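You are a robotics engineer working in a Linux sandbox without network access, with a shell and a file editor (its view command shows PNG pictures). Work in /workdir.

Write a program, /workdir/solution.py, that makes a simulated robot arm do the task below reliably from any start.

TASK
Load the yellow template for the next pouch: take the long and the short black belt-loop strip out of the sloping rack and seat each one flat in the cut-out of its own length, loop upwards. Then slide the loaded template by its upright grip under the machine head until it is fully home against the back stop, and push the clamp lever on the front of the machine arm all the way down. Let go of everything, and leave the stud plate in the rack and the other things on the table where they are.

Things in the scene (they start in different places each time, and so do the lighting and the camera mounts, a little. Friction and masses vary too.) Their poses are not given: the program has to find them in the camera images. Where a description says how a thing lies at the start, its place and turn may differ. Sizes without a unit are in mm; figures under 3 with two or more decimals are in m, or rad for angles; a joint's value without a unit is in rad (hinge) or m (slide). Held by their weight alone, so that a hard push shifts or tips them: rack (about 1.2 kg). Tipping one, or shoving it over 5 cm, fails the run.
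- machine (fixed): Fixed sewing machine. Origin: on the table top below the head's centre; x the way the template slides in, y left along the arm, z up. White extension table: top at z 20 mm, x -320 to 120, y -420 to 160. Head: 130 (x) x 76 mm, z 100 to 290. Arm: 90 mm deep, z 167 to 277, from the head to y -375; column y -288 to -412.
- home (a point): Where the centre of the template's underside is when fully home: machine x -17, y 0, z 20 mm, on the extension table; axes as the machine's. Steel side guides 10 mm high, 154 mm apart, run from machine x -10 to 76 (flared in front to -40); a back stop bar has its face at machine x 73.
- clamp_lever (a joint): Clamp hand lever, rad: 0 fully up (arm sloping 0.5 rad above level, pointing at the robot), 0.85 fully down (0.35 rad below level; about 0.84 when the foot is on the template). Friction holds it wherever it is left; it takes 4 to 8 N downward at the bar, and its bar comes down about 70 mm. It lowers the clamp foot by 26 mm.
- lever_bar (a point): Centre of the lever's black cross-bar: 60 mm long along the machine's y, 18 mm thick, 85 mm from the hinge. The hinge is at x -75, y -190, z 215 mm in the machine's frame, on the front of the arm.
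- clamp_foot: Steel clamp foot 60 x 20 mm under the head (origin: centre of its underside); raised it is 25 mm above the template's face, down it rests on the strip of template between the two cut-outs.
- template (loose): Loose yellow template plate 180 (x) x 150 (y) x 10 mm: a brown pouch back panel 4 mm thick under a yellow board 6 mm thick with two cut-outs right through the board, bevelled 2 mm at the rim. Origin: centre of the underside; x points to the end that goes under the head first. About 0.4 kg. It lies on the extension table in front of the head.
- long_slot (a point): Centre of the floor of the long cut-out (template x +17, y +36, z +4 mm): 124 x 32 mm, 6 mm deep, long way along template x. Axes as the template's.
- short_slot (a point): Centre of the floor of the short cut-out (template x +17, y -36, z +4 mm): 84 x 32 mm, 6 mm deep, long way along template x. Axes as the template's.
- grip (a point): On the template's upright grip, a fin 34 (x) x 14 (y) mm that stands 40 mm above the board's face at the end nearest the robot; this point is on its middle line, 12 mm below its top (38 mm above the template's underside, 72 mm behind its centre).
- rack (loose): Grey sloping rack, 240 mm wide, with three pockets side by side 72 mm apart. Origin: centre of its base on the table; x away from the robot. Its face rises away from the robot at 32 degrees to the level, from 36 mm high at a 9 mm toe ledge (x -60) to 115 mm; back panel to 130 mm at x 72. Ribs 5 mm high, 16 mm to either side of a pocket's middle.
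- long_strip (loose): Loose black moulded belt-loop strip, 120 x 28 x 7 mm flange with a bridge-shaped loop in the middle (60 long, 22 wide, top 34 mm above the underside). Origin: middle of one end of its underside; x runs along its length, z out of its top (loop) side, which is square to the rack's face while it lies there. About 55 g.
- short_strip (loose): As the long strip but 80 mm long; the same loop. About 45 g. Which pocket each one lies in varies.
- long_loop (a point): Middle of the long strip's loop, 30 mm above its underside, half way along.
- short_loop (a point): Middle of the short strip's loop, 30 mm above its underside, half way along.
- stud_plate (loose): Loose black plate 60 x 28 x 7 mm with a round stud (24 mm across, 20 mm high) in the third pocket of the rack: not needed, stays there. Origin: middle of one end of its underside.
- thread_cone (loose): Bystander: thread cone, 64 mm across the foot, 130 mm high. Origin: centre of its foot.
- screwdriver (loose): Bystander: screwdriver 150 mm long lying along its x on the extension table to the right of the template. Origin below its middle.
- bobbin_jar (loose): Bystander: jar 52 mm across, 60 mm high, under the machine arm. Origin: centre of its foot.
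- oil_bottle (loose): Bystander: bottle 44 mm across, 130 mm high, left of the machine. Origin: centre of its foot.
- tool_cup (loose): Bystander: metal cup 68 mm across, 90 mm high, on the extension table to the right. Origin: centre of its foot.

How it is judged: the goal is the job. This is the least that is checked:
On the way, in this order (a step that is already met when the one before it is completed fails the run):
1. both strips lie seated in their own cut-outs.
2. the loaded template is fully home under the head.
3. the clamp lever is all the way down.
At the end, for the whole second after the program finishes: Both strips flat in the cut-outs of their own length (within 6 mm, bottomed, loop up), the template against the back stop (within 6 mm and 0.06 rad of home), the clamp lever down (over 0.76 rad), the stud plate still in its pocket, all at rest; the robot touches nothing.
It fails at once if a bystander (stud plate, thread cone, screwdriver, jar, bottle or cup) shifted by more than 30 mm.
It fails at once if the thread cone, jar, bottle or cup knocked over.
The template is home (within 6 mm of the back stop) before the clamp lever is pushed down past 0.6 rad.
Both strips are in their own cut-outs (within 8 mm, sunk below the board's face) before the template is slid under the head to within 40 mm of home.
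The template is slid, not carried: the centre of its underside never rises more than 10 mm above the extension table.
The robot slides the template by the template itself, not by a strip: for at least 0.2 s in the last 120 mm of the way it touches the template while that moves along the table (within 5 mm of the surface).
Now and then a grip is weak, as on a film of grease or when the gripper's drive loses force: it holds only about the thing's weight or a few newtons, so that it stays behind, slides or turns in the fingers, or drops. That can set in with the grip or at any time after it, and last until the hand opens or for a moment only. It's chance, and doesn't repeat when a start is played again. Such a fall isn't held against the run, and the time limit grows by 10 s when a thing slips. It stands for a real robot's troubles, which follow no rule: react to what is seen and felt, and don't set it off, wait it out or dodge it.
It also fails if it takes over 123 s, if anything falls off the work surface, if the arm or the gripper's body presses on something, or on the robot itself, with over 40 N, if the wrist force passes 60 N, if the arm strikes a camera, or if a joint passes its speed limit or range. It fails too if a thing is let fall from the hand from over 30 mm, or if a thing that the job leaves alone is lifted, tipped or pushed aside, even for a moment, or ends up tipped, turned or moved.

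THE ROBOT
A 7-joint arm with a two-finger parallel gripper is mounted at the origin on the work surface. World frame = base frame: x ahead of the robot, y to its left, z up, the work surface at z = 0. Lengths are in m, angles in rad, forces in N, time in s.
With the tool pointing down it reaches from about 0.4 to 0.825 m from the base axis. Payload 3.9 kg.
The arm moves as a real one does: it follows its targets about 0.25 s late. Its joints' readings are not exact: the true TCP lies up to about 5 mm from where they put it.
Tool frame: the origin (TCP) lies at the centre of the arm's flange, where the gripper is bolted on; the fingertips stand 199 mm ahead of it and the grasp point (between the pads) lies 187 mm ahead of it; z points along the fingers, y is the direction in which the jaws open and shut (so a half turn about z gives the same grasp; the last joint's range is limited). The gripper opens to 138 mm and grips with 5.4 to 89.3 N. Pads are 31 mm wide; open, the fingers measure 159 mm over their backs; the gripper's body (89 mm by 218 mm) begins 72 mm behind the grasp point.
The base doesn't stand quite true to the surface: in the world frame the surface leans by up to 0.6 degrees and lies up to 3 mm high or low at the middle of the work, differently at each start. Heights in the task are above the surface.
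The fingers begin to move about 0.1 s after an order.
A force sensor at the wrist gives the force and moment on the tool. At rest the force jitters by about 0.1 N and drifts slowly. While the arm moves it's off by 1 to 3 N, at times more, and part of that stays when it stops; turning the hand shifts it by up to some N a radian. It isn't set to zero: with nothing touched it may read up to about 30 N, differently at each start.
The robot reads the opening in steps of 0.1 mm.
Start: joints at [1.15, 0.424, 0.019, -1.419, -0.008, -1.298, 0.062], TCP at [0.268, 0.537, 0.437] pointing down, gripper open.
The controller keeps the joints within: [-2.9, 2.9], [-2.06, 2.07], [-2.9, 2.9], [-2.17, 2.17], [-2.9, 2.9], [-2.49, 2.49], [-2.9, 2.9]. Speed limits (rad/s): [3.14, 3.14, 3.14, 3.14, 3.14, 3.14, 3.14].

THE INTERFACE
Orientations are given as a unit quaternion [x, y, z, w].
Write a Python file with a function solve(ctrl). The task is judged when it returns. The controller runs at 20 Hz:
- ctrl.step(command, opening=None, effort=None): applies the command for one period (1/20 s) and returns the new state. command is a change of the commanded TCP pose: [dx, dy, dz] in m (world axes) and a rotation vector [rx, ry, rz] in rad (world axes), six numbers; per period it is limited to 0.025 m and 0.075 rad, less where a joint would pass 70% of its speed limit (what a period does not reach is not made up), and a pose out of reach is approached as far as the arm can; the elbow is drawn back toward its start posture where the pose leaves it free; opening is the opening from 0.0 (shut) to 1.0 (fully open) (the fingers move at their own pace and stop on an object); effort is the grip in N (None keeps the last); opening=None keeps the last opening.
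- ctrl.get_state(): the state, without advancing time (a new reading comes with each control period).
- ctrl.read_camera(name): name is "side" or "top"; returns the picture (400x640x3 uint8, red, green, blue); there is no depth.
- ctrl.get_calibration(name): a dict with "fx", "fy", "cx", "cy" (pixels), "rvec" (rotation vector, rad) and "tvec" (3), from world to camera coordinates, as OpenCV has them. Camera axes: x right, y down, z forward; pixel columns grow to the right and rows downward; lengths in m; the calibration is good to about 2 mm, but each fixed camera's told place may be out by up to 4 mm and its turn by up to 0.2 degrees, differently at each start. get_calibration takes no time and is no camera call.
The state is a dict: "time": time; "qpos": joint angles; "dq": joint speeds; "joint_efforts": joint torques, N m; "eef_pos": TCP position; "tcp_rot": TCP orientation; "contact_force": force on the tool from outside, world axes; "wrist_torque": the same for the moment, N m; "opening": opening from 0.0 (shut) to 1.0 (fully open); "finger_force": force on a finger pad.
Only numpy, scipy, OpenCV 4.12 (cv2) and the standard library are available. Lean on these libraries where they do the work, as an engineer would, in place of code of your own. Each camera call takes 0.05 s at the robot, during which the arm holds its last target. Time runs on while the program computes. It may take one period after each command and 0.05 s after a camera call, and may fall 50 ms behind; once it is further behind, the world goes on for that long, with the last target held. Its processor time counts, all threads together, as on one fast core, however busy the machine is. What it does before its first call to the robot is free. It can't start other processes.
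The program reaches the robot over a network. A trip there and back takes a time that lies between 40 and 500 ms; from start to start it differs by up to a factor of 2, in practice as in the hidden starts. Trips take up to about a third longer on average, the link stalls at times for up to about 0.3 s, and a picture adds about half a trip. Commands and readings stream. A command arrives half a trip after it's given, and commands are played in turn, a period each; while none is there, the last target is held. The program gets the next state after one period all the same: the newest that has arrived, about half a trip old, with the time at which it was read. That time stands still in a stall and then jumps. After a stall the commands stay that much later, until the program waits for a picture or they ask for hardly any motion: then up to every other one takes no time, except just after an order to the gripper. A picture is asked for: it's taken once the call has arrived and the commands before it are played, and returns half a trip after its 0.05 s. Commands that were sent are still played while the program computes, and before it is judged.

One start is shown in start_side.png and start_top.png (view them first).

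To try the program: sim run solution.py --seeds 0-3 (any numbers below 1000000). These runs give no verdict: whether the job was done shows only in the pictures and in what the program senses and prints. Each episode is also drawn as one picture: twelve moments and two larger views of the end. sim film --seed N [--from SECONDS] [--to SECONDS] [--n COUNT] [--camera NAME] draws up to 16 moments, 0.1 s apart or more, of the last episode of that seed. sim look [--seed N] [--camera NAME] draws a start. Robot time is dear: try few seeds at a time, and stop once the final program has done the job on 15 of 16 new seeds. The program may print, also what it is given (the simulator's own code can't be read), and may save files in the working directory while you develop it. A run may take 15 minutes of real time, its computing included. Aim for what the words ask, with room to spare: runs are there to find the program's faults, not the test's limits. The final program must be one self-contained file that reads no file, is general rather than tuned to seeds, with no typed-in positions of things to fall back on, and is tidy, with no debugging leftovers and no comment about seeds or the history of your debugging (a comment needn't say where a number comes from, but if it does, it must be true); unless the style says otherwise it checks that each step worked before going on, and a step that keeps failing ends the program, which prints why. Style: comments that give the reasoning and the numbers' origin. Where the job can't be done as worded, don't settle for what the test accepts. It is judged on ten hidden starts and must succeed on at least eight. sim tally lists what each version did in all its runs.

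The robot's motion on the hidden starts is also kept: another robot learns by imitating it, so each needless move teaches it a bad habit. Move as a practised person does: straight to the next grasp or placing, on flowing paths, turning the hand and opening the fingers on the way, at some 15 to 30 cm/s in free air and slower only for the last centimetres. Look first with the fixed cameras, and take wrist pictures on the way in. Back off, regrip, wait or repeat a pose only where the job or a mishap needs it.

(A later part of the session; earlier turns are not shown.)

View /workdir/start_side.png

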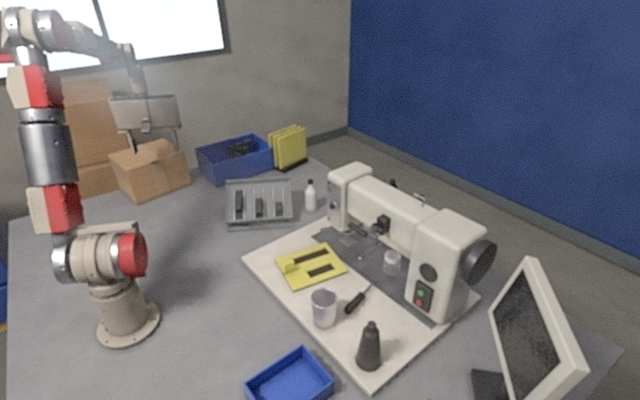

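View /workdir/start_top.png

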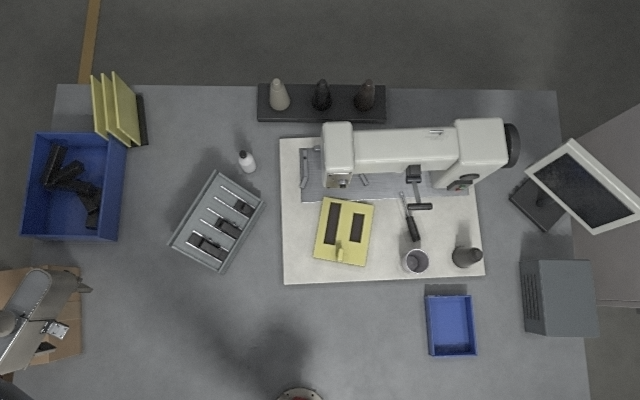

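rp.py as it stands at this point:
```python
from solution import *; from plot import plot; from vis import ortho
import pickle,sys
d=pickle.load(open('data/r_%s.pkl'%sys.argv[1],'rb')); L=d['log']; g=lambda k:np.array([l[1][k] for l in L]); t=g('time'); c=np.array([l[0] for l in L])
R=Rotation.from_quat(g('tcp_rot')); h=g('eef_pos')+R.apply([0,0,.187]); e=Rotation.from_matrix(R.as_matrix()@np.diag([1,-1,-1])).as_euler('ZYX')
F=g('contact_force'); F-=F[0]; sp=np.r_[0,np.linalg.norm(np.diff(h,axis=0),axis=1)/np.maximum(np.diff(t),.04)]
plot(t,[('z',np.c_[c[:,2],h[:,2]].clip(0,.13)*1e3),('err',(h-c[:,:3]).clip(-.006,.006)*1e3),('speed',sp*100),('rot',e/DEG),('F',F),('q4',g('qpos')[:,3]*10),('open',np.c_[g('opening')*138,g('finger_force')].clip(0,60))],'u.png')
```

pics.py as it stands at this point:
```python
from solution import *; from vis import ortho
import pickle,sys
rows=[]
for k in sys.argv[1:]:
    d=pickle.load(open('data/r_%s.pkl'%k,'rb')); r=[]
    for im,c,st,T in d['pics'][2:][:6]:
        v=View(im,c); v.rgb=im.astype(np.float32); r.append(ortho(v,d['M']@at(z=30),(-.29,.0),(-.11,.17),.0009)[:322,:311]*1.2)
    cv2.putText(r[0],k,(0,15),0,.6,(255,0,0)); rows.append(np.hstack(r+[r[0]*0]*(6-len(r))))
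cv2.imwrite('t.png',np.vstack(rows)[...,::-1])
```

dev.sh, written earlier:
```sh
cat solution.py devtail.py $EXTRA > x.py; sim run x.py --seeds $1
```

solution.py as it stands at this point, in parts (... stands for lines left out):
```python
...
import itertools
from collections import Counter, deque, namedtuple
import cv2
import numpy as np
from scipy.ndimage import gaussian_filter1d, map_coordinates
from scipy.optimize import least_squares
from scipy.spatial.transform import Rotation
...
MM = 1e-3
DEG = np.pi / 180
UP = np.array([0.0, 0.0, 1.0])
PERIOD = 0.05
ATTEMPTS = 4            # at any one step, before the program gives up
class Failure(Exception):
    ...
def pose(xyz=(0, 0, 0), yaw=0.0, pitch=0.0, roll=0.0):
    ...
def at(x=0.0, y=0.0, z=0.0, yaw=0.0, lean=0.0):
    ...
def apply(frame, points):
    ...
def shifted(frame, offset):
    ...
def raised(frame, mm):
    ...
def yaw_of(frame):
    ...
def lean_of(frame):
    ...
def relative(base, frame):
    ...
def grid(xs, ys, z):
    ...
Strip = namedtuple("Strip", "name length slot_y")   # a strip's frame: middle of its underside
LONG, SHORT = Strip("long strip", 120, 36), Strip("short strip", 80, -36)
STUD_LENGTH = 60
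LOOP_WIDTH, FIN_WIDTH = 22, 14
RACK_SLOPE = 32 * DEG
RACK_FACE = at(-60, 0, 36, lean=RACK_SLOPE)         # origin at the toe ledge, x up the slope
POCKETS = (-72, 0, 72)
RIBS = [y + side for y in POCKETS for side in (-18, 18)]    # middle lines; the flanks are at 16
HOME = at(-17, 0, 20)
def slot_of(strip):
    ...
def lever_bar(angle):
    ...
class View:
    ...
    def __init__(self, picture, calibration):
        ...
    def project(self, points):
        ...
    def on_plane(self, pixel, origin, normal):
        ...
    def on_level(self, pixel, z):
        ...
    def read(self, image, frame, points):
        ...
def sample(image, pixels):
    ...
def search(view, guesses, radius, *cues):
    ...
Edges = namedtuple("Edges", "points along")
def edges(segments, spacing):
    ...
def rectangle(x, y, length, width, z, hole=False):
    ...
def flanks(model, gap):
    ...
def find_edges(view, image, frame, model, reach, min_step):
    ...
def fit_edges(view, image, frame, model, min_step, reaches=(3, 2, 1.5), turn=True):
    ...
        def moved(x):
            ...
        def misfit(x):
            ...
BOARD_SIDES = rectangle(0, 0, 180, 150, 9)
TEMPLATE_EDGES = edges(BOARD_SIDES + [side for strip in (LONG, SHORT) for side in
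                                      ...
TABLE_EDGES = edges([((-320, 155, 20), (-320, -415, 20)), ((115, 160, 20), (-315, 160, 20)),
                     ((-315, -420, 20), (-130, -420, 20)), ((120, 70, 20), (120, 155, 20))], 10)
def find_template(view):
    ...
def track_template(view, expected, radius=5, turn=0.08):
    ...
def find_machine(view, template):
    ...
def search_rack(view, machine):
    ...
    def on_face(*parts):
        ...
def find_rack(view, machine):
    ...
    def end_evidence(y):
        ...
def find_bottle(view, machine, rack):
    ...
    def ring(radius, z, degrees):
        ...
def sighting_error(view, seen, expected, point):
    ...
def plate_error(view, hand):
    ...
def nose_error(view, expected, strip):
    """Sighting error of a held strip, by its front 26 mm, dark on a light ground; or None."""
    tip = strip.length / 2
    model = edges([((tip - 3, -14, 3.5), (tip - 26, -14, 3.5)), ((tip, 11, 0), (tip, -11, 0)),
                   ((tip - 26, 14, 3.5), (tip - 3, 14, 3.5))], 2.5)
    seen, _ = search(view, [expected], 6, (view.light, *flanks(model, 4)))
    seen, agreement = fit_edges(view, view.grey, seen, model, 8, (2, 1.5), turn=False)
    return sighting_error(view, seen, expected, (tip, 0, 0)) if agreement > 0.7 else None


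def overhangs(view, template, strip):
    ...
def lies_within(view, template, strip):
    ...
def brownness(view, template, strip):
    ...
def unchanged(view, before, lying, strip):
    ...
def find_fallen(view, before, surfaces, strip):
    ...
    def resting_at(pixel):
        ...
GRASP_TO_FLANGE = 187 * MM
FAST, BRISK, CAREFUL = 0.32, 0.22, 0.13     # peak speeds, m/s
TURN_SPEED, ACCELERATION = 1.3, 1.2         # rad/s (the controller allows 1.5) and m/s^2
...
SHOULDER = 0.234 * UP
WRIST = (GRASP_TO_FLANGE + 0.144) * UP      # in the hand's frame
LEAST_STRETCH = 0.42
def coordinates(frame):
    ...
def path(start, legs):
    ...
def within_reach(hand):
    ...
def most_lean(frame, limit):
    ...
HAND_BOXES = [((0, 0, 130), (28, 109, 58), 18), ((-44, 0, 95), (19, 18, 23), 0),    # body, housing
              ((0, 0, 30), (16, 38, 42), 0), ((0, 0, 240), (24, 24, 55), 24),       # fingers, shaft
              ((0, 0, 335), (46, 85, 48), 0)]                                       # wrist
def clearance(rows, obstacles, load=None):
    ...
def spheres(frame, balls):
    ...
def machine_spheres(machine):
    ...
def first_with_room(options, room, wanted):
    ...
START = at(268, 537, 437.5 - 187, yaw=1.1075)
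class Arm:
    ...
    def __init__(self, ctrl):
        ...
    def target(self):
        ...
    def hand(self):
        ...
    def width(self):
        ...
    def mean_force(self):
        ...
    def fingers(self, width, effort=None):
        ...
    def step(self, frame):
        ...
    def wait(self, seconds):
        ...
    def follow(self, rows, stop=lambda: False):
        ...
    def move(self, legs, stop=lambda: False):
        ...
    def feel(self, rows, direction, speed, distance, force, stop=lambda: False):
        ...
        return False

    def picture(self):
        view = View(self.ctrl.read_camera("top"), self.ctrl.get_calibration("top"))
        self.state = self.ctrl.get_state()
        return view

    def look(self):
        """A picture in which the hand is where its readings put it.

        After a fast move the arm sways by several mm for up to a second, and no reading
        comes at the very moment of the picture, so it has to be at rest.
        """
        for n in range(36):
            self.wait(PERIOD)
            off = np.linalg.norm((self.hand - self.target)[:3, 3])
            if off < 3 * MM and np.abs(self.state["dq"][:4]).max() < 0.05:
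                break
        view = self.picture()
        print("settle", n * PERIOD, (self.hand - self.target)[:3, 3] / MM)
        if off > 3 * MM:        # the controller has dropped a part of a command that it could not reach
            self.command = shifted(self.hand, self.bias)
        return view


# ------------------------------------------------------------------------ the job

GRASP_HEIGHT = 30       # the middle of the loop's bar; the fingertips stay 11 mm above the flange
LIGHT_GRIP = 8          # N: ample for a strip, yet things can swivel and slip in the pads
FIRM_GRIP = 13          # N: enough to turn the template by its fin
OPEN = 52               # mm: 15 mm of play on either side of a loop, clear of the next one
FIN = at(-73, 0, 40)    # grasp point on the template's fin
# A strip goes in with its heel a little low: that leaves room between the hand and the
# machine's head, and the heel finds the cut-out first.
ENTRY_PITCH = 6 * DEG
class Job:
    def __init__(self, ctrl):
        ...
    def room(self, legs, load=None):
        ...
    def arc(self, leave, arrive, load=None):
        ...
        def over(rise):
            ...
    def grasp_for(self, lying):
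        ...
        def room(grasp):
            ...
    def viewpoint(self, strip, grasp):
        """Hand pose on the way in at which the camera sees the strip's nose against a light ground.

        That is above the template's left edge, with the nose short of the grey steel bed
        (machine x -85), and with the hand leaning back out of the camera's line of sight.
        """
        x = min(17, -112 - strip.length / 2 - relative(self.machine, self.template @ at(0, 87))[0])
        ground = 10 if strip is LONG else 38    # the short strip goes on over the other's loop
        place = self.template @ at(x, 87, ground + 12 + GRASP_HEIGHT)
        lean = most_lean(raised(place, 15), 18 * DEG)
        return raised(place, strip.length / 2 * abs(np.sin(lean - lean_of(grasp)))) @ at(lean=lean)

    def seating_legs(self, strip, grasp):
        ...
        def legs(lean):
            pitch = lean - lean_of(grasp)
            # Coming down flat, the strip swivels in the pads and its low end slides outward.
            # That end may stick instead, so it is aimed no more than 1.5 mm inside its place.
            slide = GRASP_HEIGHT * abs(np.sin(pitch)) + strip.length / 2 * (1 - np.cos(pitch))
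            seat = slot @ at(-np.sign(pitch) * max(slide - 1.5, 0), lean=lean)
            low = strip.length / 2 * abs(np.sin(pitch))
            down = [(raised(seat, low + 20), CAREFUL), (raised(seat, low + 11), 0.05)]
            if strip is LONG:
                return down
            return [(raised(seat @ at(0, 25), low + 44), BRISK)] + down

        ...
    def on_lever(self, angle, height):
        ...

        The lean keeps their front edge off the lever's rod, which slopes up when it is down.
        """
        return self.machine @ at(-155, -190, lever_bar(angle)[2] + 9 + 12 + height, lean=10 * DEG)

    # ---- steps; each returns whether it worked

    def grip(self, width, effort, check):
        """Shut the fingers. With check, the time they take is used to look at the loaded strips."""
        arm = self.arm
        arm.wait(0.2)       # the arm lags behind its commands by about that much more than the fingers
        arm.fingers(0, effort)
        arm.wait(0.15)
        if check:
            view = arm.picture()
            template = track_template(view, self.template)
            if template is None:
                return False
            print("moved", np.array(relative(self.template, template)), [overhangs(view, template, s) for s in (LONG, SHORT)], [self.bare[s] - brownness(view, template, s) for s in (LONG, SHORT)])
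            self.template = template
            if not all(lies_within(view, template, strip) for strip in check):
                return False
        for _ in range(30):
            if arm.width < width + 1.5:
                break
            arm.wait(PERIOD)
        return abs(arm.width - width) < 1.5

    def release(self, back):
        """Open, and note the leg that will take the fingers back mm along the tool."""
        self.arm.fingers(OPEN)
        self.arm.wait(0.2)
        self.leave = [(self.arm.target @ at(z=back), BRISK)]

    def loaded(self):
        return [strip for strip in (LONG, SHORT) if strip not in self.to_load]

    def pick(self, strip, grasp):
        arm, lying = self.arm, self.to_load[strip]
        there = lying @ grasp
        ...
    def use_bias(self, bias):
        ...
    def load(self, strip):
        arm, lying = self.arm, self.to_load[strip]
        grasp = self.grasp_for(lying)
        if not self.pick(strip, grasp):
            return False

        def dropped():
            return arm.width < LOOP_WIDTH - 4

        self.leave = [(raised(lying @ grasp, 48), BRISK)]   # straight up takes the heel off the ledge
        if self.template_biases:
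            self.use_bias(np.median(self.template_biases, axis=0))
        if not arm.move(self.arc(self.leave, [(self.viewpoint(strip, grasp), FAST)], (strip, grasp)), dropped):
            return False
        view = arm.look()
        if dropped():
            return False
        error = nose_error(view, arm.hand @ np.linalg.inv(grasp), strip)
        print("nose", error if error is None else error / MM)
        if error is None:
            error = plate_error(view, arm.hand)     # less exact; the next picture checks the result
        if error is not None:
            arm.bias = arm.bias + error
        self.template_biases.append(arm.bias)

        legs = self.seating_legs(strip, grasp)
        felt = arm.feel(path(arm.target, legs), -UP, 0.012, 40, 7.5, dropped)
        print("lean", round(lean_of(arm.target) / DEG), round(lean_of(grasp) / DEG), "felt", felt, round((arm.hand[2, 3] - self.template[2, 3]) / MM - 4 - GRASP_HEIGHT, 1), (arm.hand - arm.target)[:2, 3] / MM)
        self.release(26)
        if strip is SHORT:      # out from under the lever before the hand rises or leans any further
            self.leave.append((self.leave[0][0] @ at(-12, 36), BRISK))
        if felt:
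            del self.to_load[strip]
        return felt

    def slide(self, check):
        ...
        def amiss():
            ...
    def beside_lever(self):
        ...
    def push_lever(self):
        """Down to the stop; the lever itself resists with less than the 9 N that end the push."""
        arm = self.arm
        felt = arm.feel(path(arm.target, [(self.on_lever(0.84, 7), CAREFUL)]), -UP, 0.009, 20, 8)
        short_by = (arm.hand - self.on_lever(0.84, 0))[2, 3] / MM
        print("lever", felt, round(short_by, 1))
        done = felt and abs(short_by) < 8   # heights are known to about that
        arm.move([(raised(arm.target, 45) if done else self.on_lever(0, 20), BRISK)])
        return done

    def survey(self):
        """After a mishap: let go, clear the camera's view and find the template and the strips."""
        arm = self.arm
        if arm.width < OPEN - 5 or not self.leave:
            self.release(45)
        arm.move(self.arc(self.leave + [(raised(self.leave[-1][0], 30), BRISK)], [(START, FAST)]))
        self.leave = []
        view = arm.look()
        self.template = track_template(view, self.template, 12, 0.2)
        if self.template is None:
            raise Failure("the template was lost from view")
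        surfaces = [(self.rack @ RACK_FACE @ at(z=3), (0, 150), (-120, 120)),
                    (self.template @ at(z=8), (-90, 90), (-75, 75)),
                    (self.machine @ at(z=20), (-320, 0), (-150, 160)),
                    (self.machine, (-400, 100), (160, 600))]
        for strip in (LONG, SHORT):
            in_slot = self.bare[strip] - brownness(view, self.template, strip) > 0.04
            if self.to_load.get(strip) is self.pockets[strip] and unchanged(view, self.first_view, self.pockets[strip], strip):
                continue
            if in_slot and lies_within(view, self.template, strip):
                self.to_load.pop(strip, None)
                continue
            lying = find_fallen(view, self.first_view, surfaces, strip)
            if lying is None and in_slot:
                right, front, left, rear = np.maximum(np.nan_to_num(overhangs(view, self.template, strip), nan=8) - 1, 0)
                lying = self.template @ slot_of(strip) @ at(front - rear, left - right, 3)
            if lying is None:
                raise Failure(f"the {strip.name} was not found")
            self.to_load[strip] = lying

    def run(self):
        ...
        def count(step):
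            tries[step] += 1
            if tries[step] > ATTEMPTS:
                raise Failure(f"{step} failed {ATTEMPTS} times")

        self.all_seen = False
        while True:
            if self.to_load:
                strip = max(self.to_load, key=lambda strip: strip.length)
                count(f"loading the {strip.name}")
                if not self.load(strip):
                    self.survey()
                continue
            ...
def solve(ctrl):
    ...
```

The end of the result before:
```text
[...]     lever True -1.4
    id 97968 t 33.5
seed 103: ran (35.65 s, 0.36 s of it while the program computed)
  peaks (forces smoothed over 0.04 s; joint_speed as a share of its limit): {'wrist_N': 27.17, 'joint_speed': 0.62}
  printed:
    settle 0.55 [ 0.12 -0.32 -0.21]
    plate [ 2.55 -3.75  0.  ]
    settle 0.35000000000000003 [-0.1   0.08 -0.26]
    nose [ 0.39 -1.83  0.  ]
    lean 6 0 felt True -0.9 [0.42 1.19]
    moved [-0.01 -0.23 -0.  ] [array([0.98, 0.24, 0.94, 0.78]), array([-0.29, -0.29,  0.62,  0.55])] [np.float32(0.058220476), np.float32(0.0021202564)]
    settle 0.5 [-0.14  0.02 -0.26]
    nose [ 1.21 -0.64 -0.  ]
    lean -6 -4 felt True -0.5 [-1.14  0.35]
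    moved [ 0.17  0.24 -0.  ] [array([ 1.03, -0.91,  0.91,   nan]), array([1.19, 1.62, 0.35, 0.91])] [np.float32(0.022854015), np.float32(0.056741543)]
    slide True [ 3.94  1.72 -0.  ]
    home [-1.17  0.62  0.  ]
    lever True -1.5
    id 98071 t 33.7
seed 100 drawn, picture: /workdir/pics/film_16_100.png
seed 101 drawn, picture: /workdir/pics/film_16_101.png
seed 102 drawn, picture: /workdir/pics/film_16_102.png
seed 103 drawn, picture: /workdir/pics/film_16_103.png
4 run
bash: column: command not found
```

```bash
cd /workdir; python3 rp.py 97968; cp u.png s.png; python3 rp.py 96668; python3 pics.py 96668 98598 97968 98071 2>&1 | grep -v WARN; sim tally | tail -3
```

View /workdir/u.png

View /workdir/s.png

View /workdir/t.png

```text
version 4, x.py: 4 runs, on seeds 1-3,49; peak wrist force 30 N, highest fall 1 mm, largest shift of a thing to be left alone 5 mm
version 5, x.py: 4 runs, on seeds 100-103; peak wrist force 30 N, highest fall 1 mm, largest shift of a thing to be left alone 6 mm
The program as it stands hasn't run.
```

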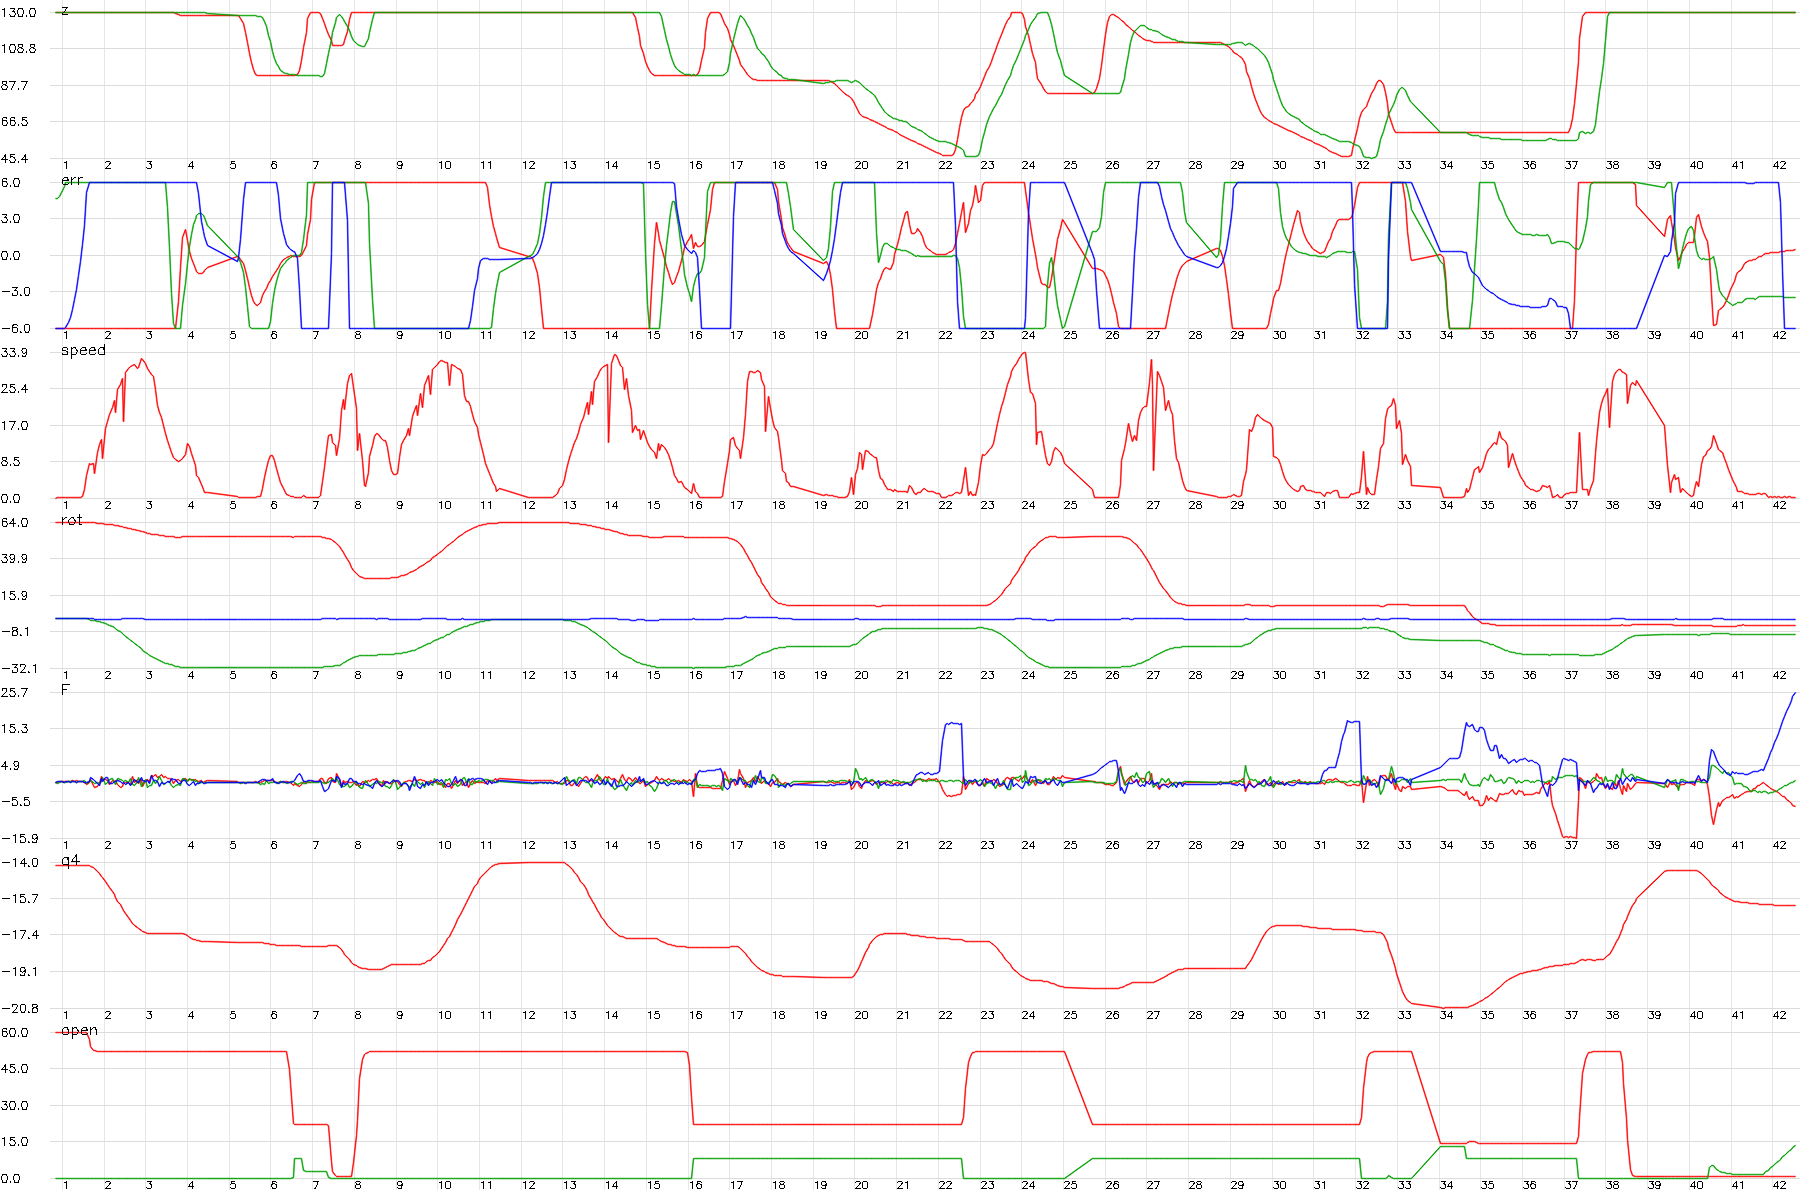

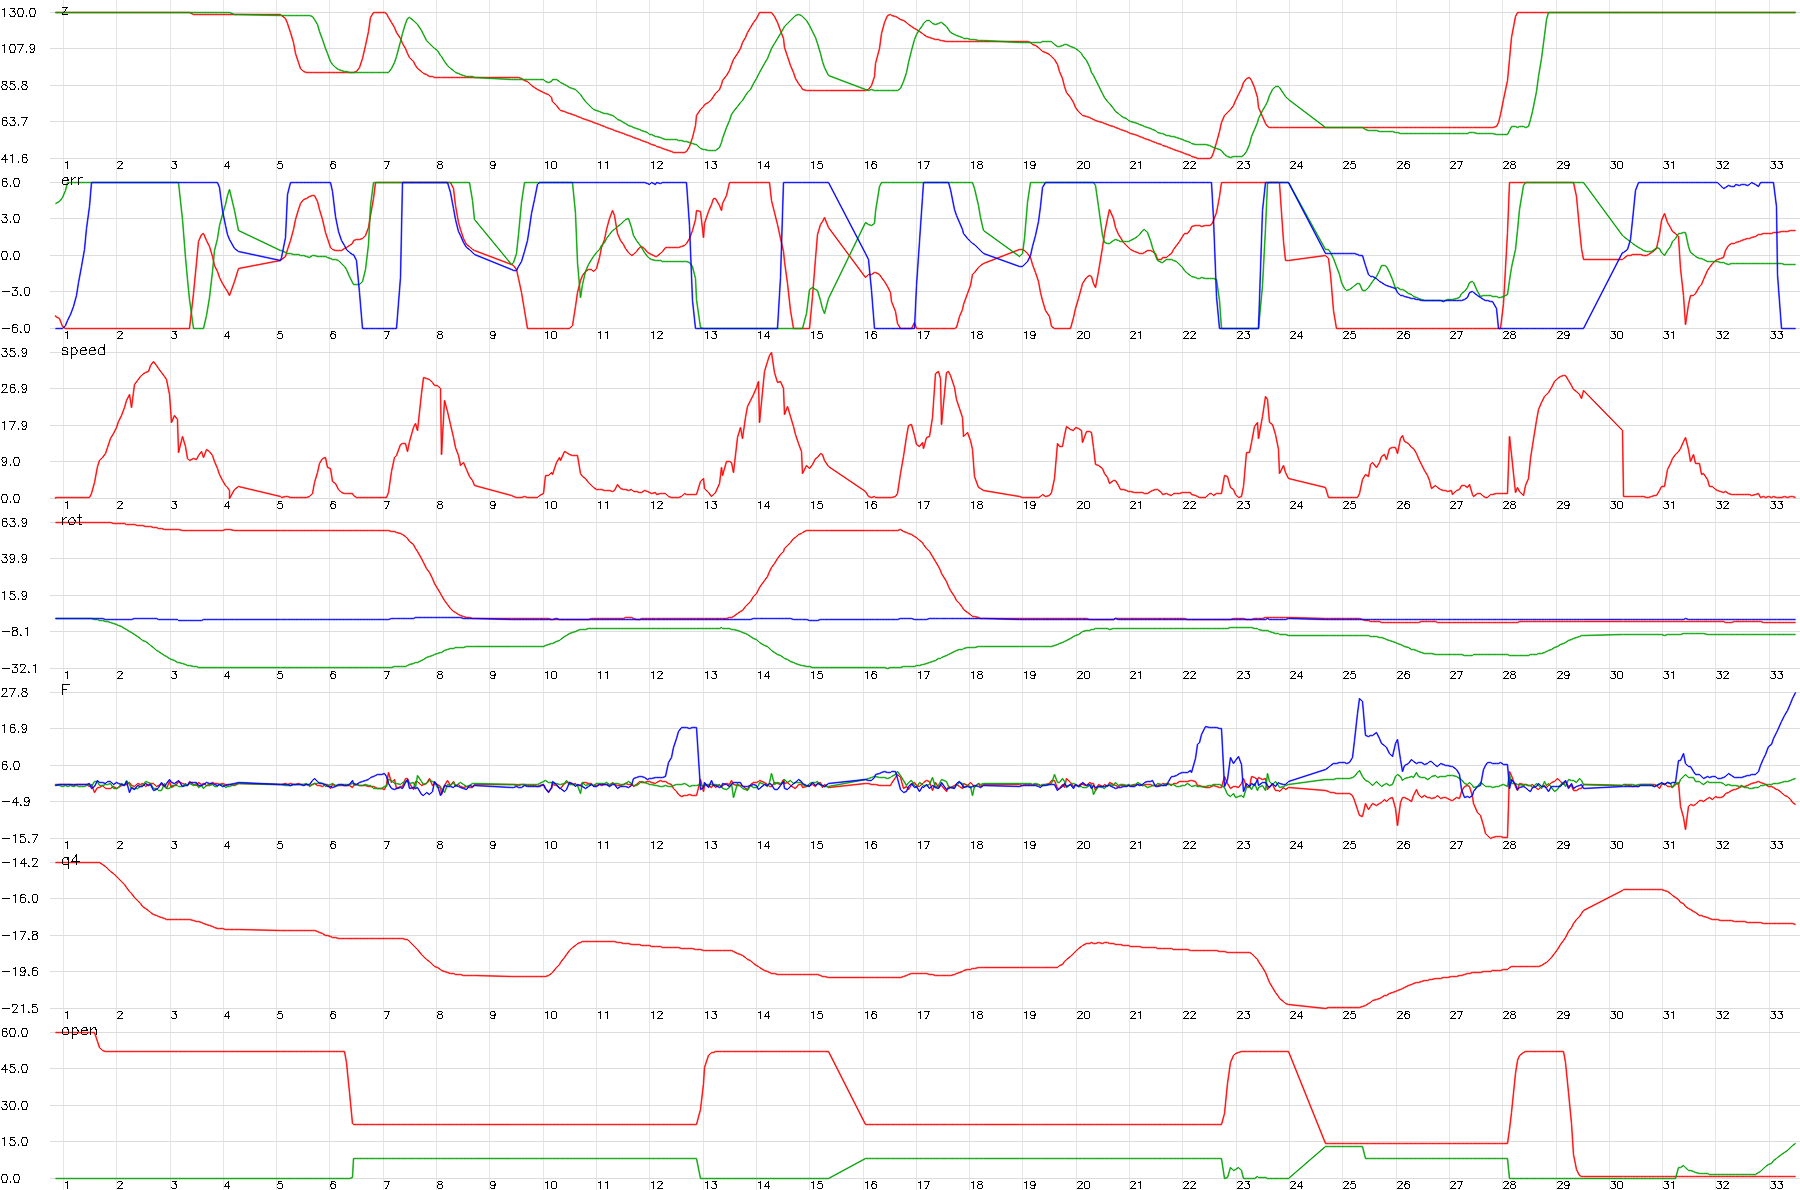

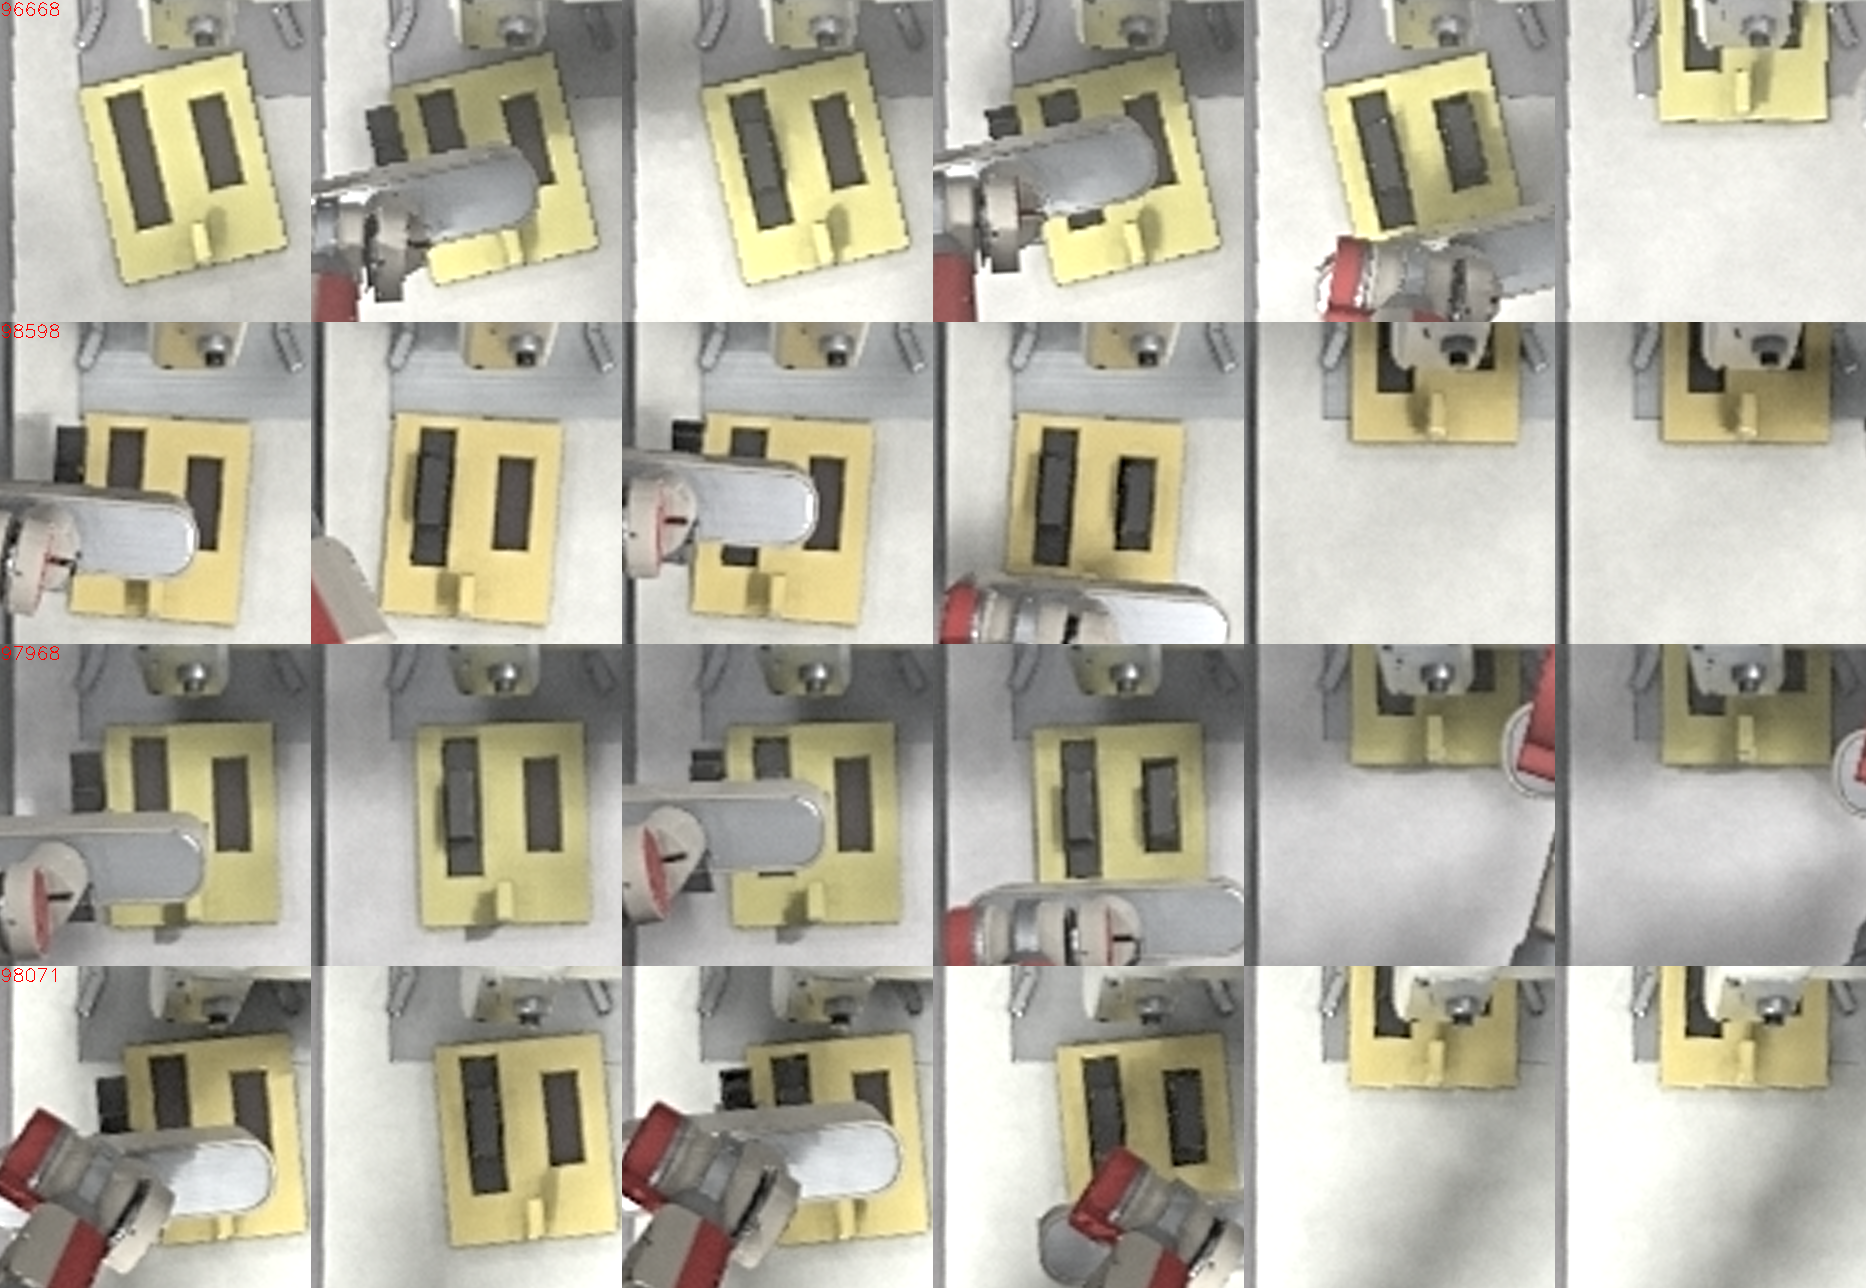

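```bash
cd /workdir; python3 - <<'E'
s=open('solution.py').read()
def rep(a,b):
    global s
    assert s.count(a)==1,(s.count(a),a); s=s.replace(a,b)
a=s.index("    def look(self)"); b=s.index("# ------------------------------------------------------------------------ the job")
s=s[:a]+'''    def settle(self):
        """After a fast move the arm lags, then sways by several mm for up to a second."""
        for n in range(40):
            off = np.linalg.norm((self.hand - self.target)[:3, 3])
            if off < 3 * MM and np.abs(self.state["dq"][:4]).max() < 0.05:
                print("settle", n)
                return
            self.wait(PERIOD)
        # It is not coming: the controller has dropped a part of a command that it could not reach.
        print("RESYNC")
        self.command = shifted(self.hand, self.bias)

    def look(self):
        """A picture of the hand. No reading comes at that very moment, so it has to be at rest."""
        self.settle()
        return self.picture()


'''+s[b:]
a=s.index("    def grip(self"); b=s.index("    def loaded(self)")
s=s[:a]+'''    def still_seated(self, strips):
        """Look at the template, which may have been nudged, and at the strips last put into it."""
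        view = self.arm.picture()
        template = track_template(view, self.template)
        if template is None:
            return False
        print("moved", np.array(relative(self.template, template)), *[overhangs(view, template, s) for s in (LONG, SHORT)], np.array([self.bare[s] - brownness(view, template, s) for s in (LONG, SHORT)]) * 100)
        self.template = template
        return all(lies_within(view, template, strip) for strip in strips)

    def grip(self, width, effort, check):
        """Shut the fingers once the arm has settled; that moment serves to check strips already placed."""
        arm = self.arm
        if check and not self.still_seated(check):
            return False
        arm.settle()
        arm.fingers(0, effort)
        for _ in range(30):
            arm.wait(PERIOD)
            if arm.width < width + 1.5:
                break
        return abs(arm.width - width) < 1.5

    def release(self, back):
        """Open, and note the leg that will take the fingers back mm along the tool."""
        self.arm.fingers(OPEN)
        self.arm.wait(PERIOD)   # enough: the fingers answer sooner than the arm does
        self.leave = [(self.arm.target @ at(z=back), BRISK)]

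'''+s[b:]
rep("GRASP_HEIGHT = 30       # the middle of the loop's bar; the fingertips stay 11 mm above the flange","GRASP_HEIGHT = 32       # on the loop's bar, with the fingertips 13 mm above the flange")
rep("-UP, 0.012, 40, 7.5, dropped)","-UP, 0.010, 40, 6.5, dropped)")
rep("raised(seat, low + 11)","raised(seat, low + 10)")
rep("self.release(26)","self.release(28)")
rep("tip - 26, -14","tip - 20, -14"); rep("tip - 26, 14","tip - 20, 14"); rep("front 26 mm","front 20 mm"); rep("if agreement > 0.7 else None","if agreement > 0.65 else None")
rep("most_lean(raised(place, 15), 18 * DEG)","most_lean(raised(place, 15), 20 * DEG)")
rep("[(self.on_lever(0.84, 7), CAREFUL)]), -UP, 0.009, 20, 8)","[(self.on_lever(0.84, 4), CAREFUL)]), -UP, 0.008, 20, 7)")
rep("self.template, strip) > 0.04","self.template, strip) > 0.025")
rep('''                if not self.load(strip):
                    self.survey()
''','''                if not self.load(strip) and not self.stayed_behind(strip):
                    self.survey()
''')
rep('''    def survey(self):''','''    def stayed_behind(self, strip):
        """The commonest slip: the hand came away empty and the strip is still in its pocket."""
        if self.arm.width > FIN_WIDTH or self.to_load[strip] is not self.pockets[strip]:
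            return False
        self.leave = []
        return unchanged(self.arm.picture(), self.first_view, self.pockets[strip], strip)

    def survey(self):''')
rep("""            self.to_load[strip] = lying
""","""            print("found", strip.name, np.array(relative(self.machine, lying)), lying[2, 3] / MM, in_slot)
            self.to_load[strip] = lying
""")
open('solution.py','w').write(s)
E
cat > inj_drop.py <<'E'
_step=_Proxy.step
def _s(s,cmd,opening=None,effort=None):
    j=s.job; st=s.c.get_state(); s.__dict__.setdefault('done',set()); s.__dict__.setdefault('k',0)
    if s.k:
        s.k-=1
        if opening is None: opening=0. if s.k==0 else None
    elif abs(st['opening']*138-22)<1.5 and j.to_load:
        strip=max(j.to_load,key=lambda q:q.length); y=relative(j.machine,j.arm.target)[1]; y0=relative(j.machine,j.pockets[strip])[1]
        if strip not in s.done and y<y0-(y0-90)*(0.3 if strip is LONG else 0.8): s.done.add(strip); opening=27/138; s.k=4; print('INJECT drop',strip.name,st['time'])
    return _step(s,cmd,opening,effort)
_Proxy.step=_s
E
rm data/r_*; EXTRA=inj_drop.py sh dev.sh 104-107
```

```text
seed 104: ran (12.98 s, 0.43 s of it while the program computed)
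  peaks (forces smoothed over 0.04 s; joint_speed as a share of its limit): {'wrist_N': 2.67, 'joint_speed': 0.47}
  printed:
    settle 14
    plate [4.02 0.01 0.  ]
    settle 8
    INJECT drop long strip 6.475
    settle 6
    Stopped: the long strip was not found.
    id 96059 t 11.2
seed 105: ran (14.44 s, 0.45 s of it while the program computed)
  peaks (forces smoothed over 0.04 s; joint_speed as a share of its limit): {'wrist_N': 3.04, 'joint_speed': 0.44}
  printed:
    settle 21
    plate [-6.61 -3.95  0.  ]
    settle 13
    INJECT drop long strip 7.0583
    settle 11
    Stopped: the long strip was not found.
    id 97326 t 12.4
seed 106: ran (41.71 s, 0.74 s of it while the program computed)
  peaks (forces smoothed over 0.04 s; joint_speed as a share of its limit): {'wrist_N': 10.2, 'joint_speed': 0.33}
  printed:
    settle 13
    plate [1.81 2.26 0.  ]
    settle 10
    INJECT drop long strip 6.3583
    settle 6
    found long strip [-223.27  263.69    1.13] 9.62771529167128e-14 False
    settle 9
    settle 9
    found long strip [-216.23  261.35    1.13] 9.62771529167128e-14 False
    settle 7
    settle 8
    found long strip [-207.44  262.41    1.13] 9.62771529167128e-14 False
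    settle 10
    settle 7
    found long strip [-200.75  258.08    1.13] 9.62771529167128e-14 False
    Stopped: loading the long strip failed 4 times.
    id 95211 t 39.9
seed 107: ran (22.67 s, 0.42 s of it while the program computed)
  peaks (forces smoothed over 0.04 s; joint_speed as a share of its limit): {'wrist_N': 4.41, 'joint_speed': 0.35}
  printed:
    settle 13
    plate [0.72 5.66 0.  ]
    settle 12
    settle 13
    settle 25
    INJECT drop long strip 15.1
    settle 9
    Stopped: the long strip was not found.
    id 96474 t 20.6
seed 104 drawn, picture: /workdir/pics/film_20_104.png
seed 105 drawn, picture: /workdir/pics/film_20_105.png
seed 106 drawn, picture: /workdir/pics/film_20_106.png
seed 107 drawn, picture: /workdir/pics/film_20_107.png
4 run
```

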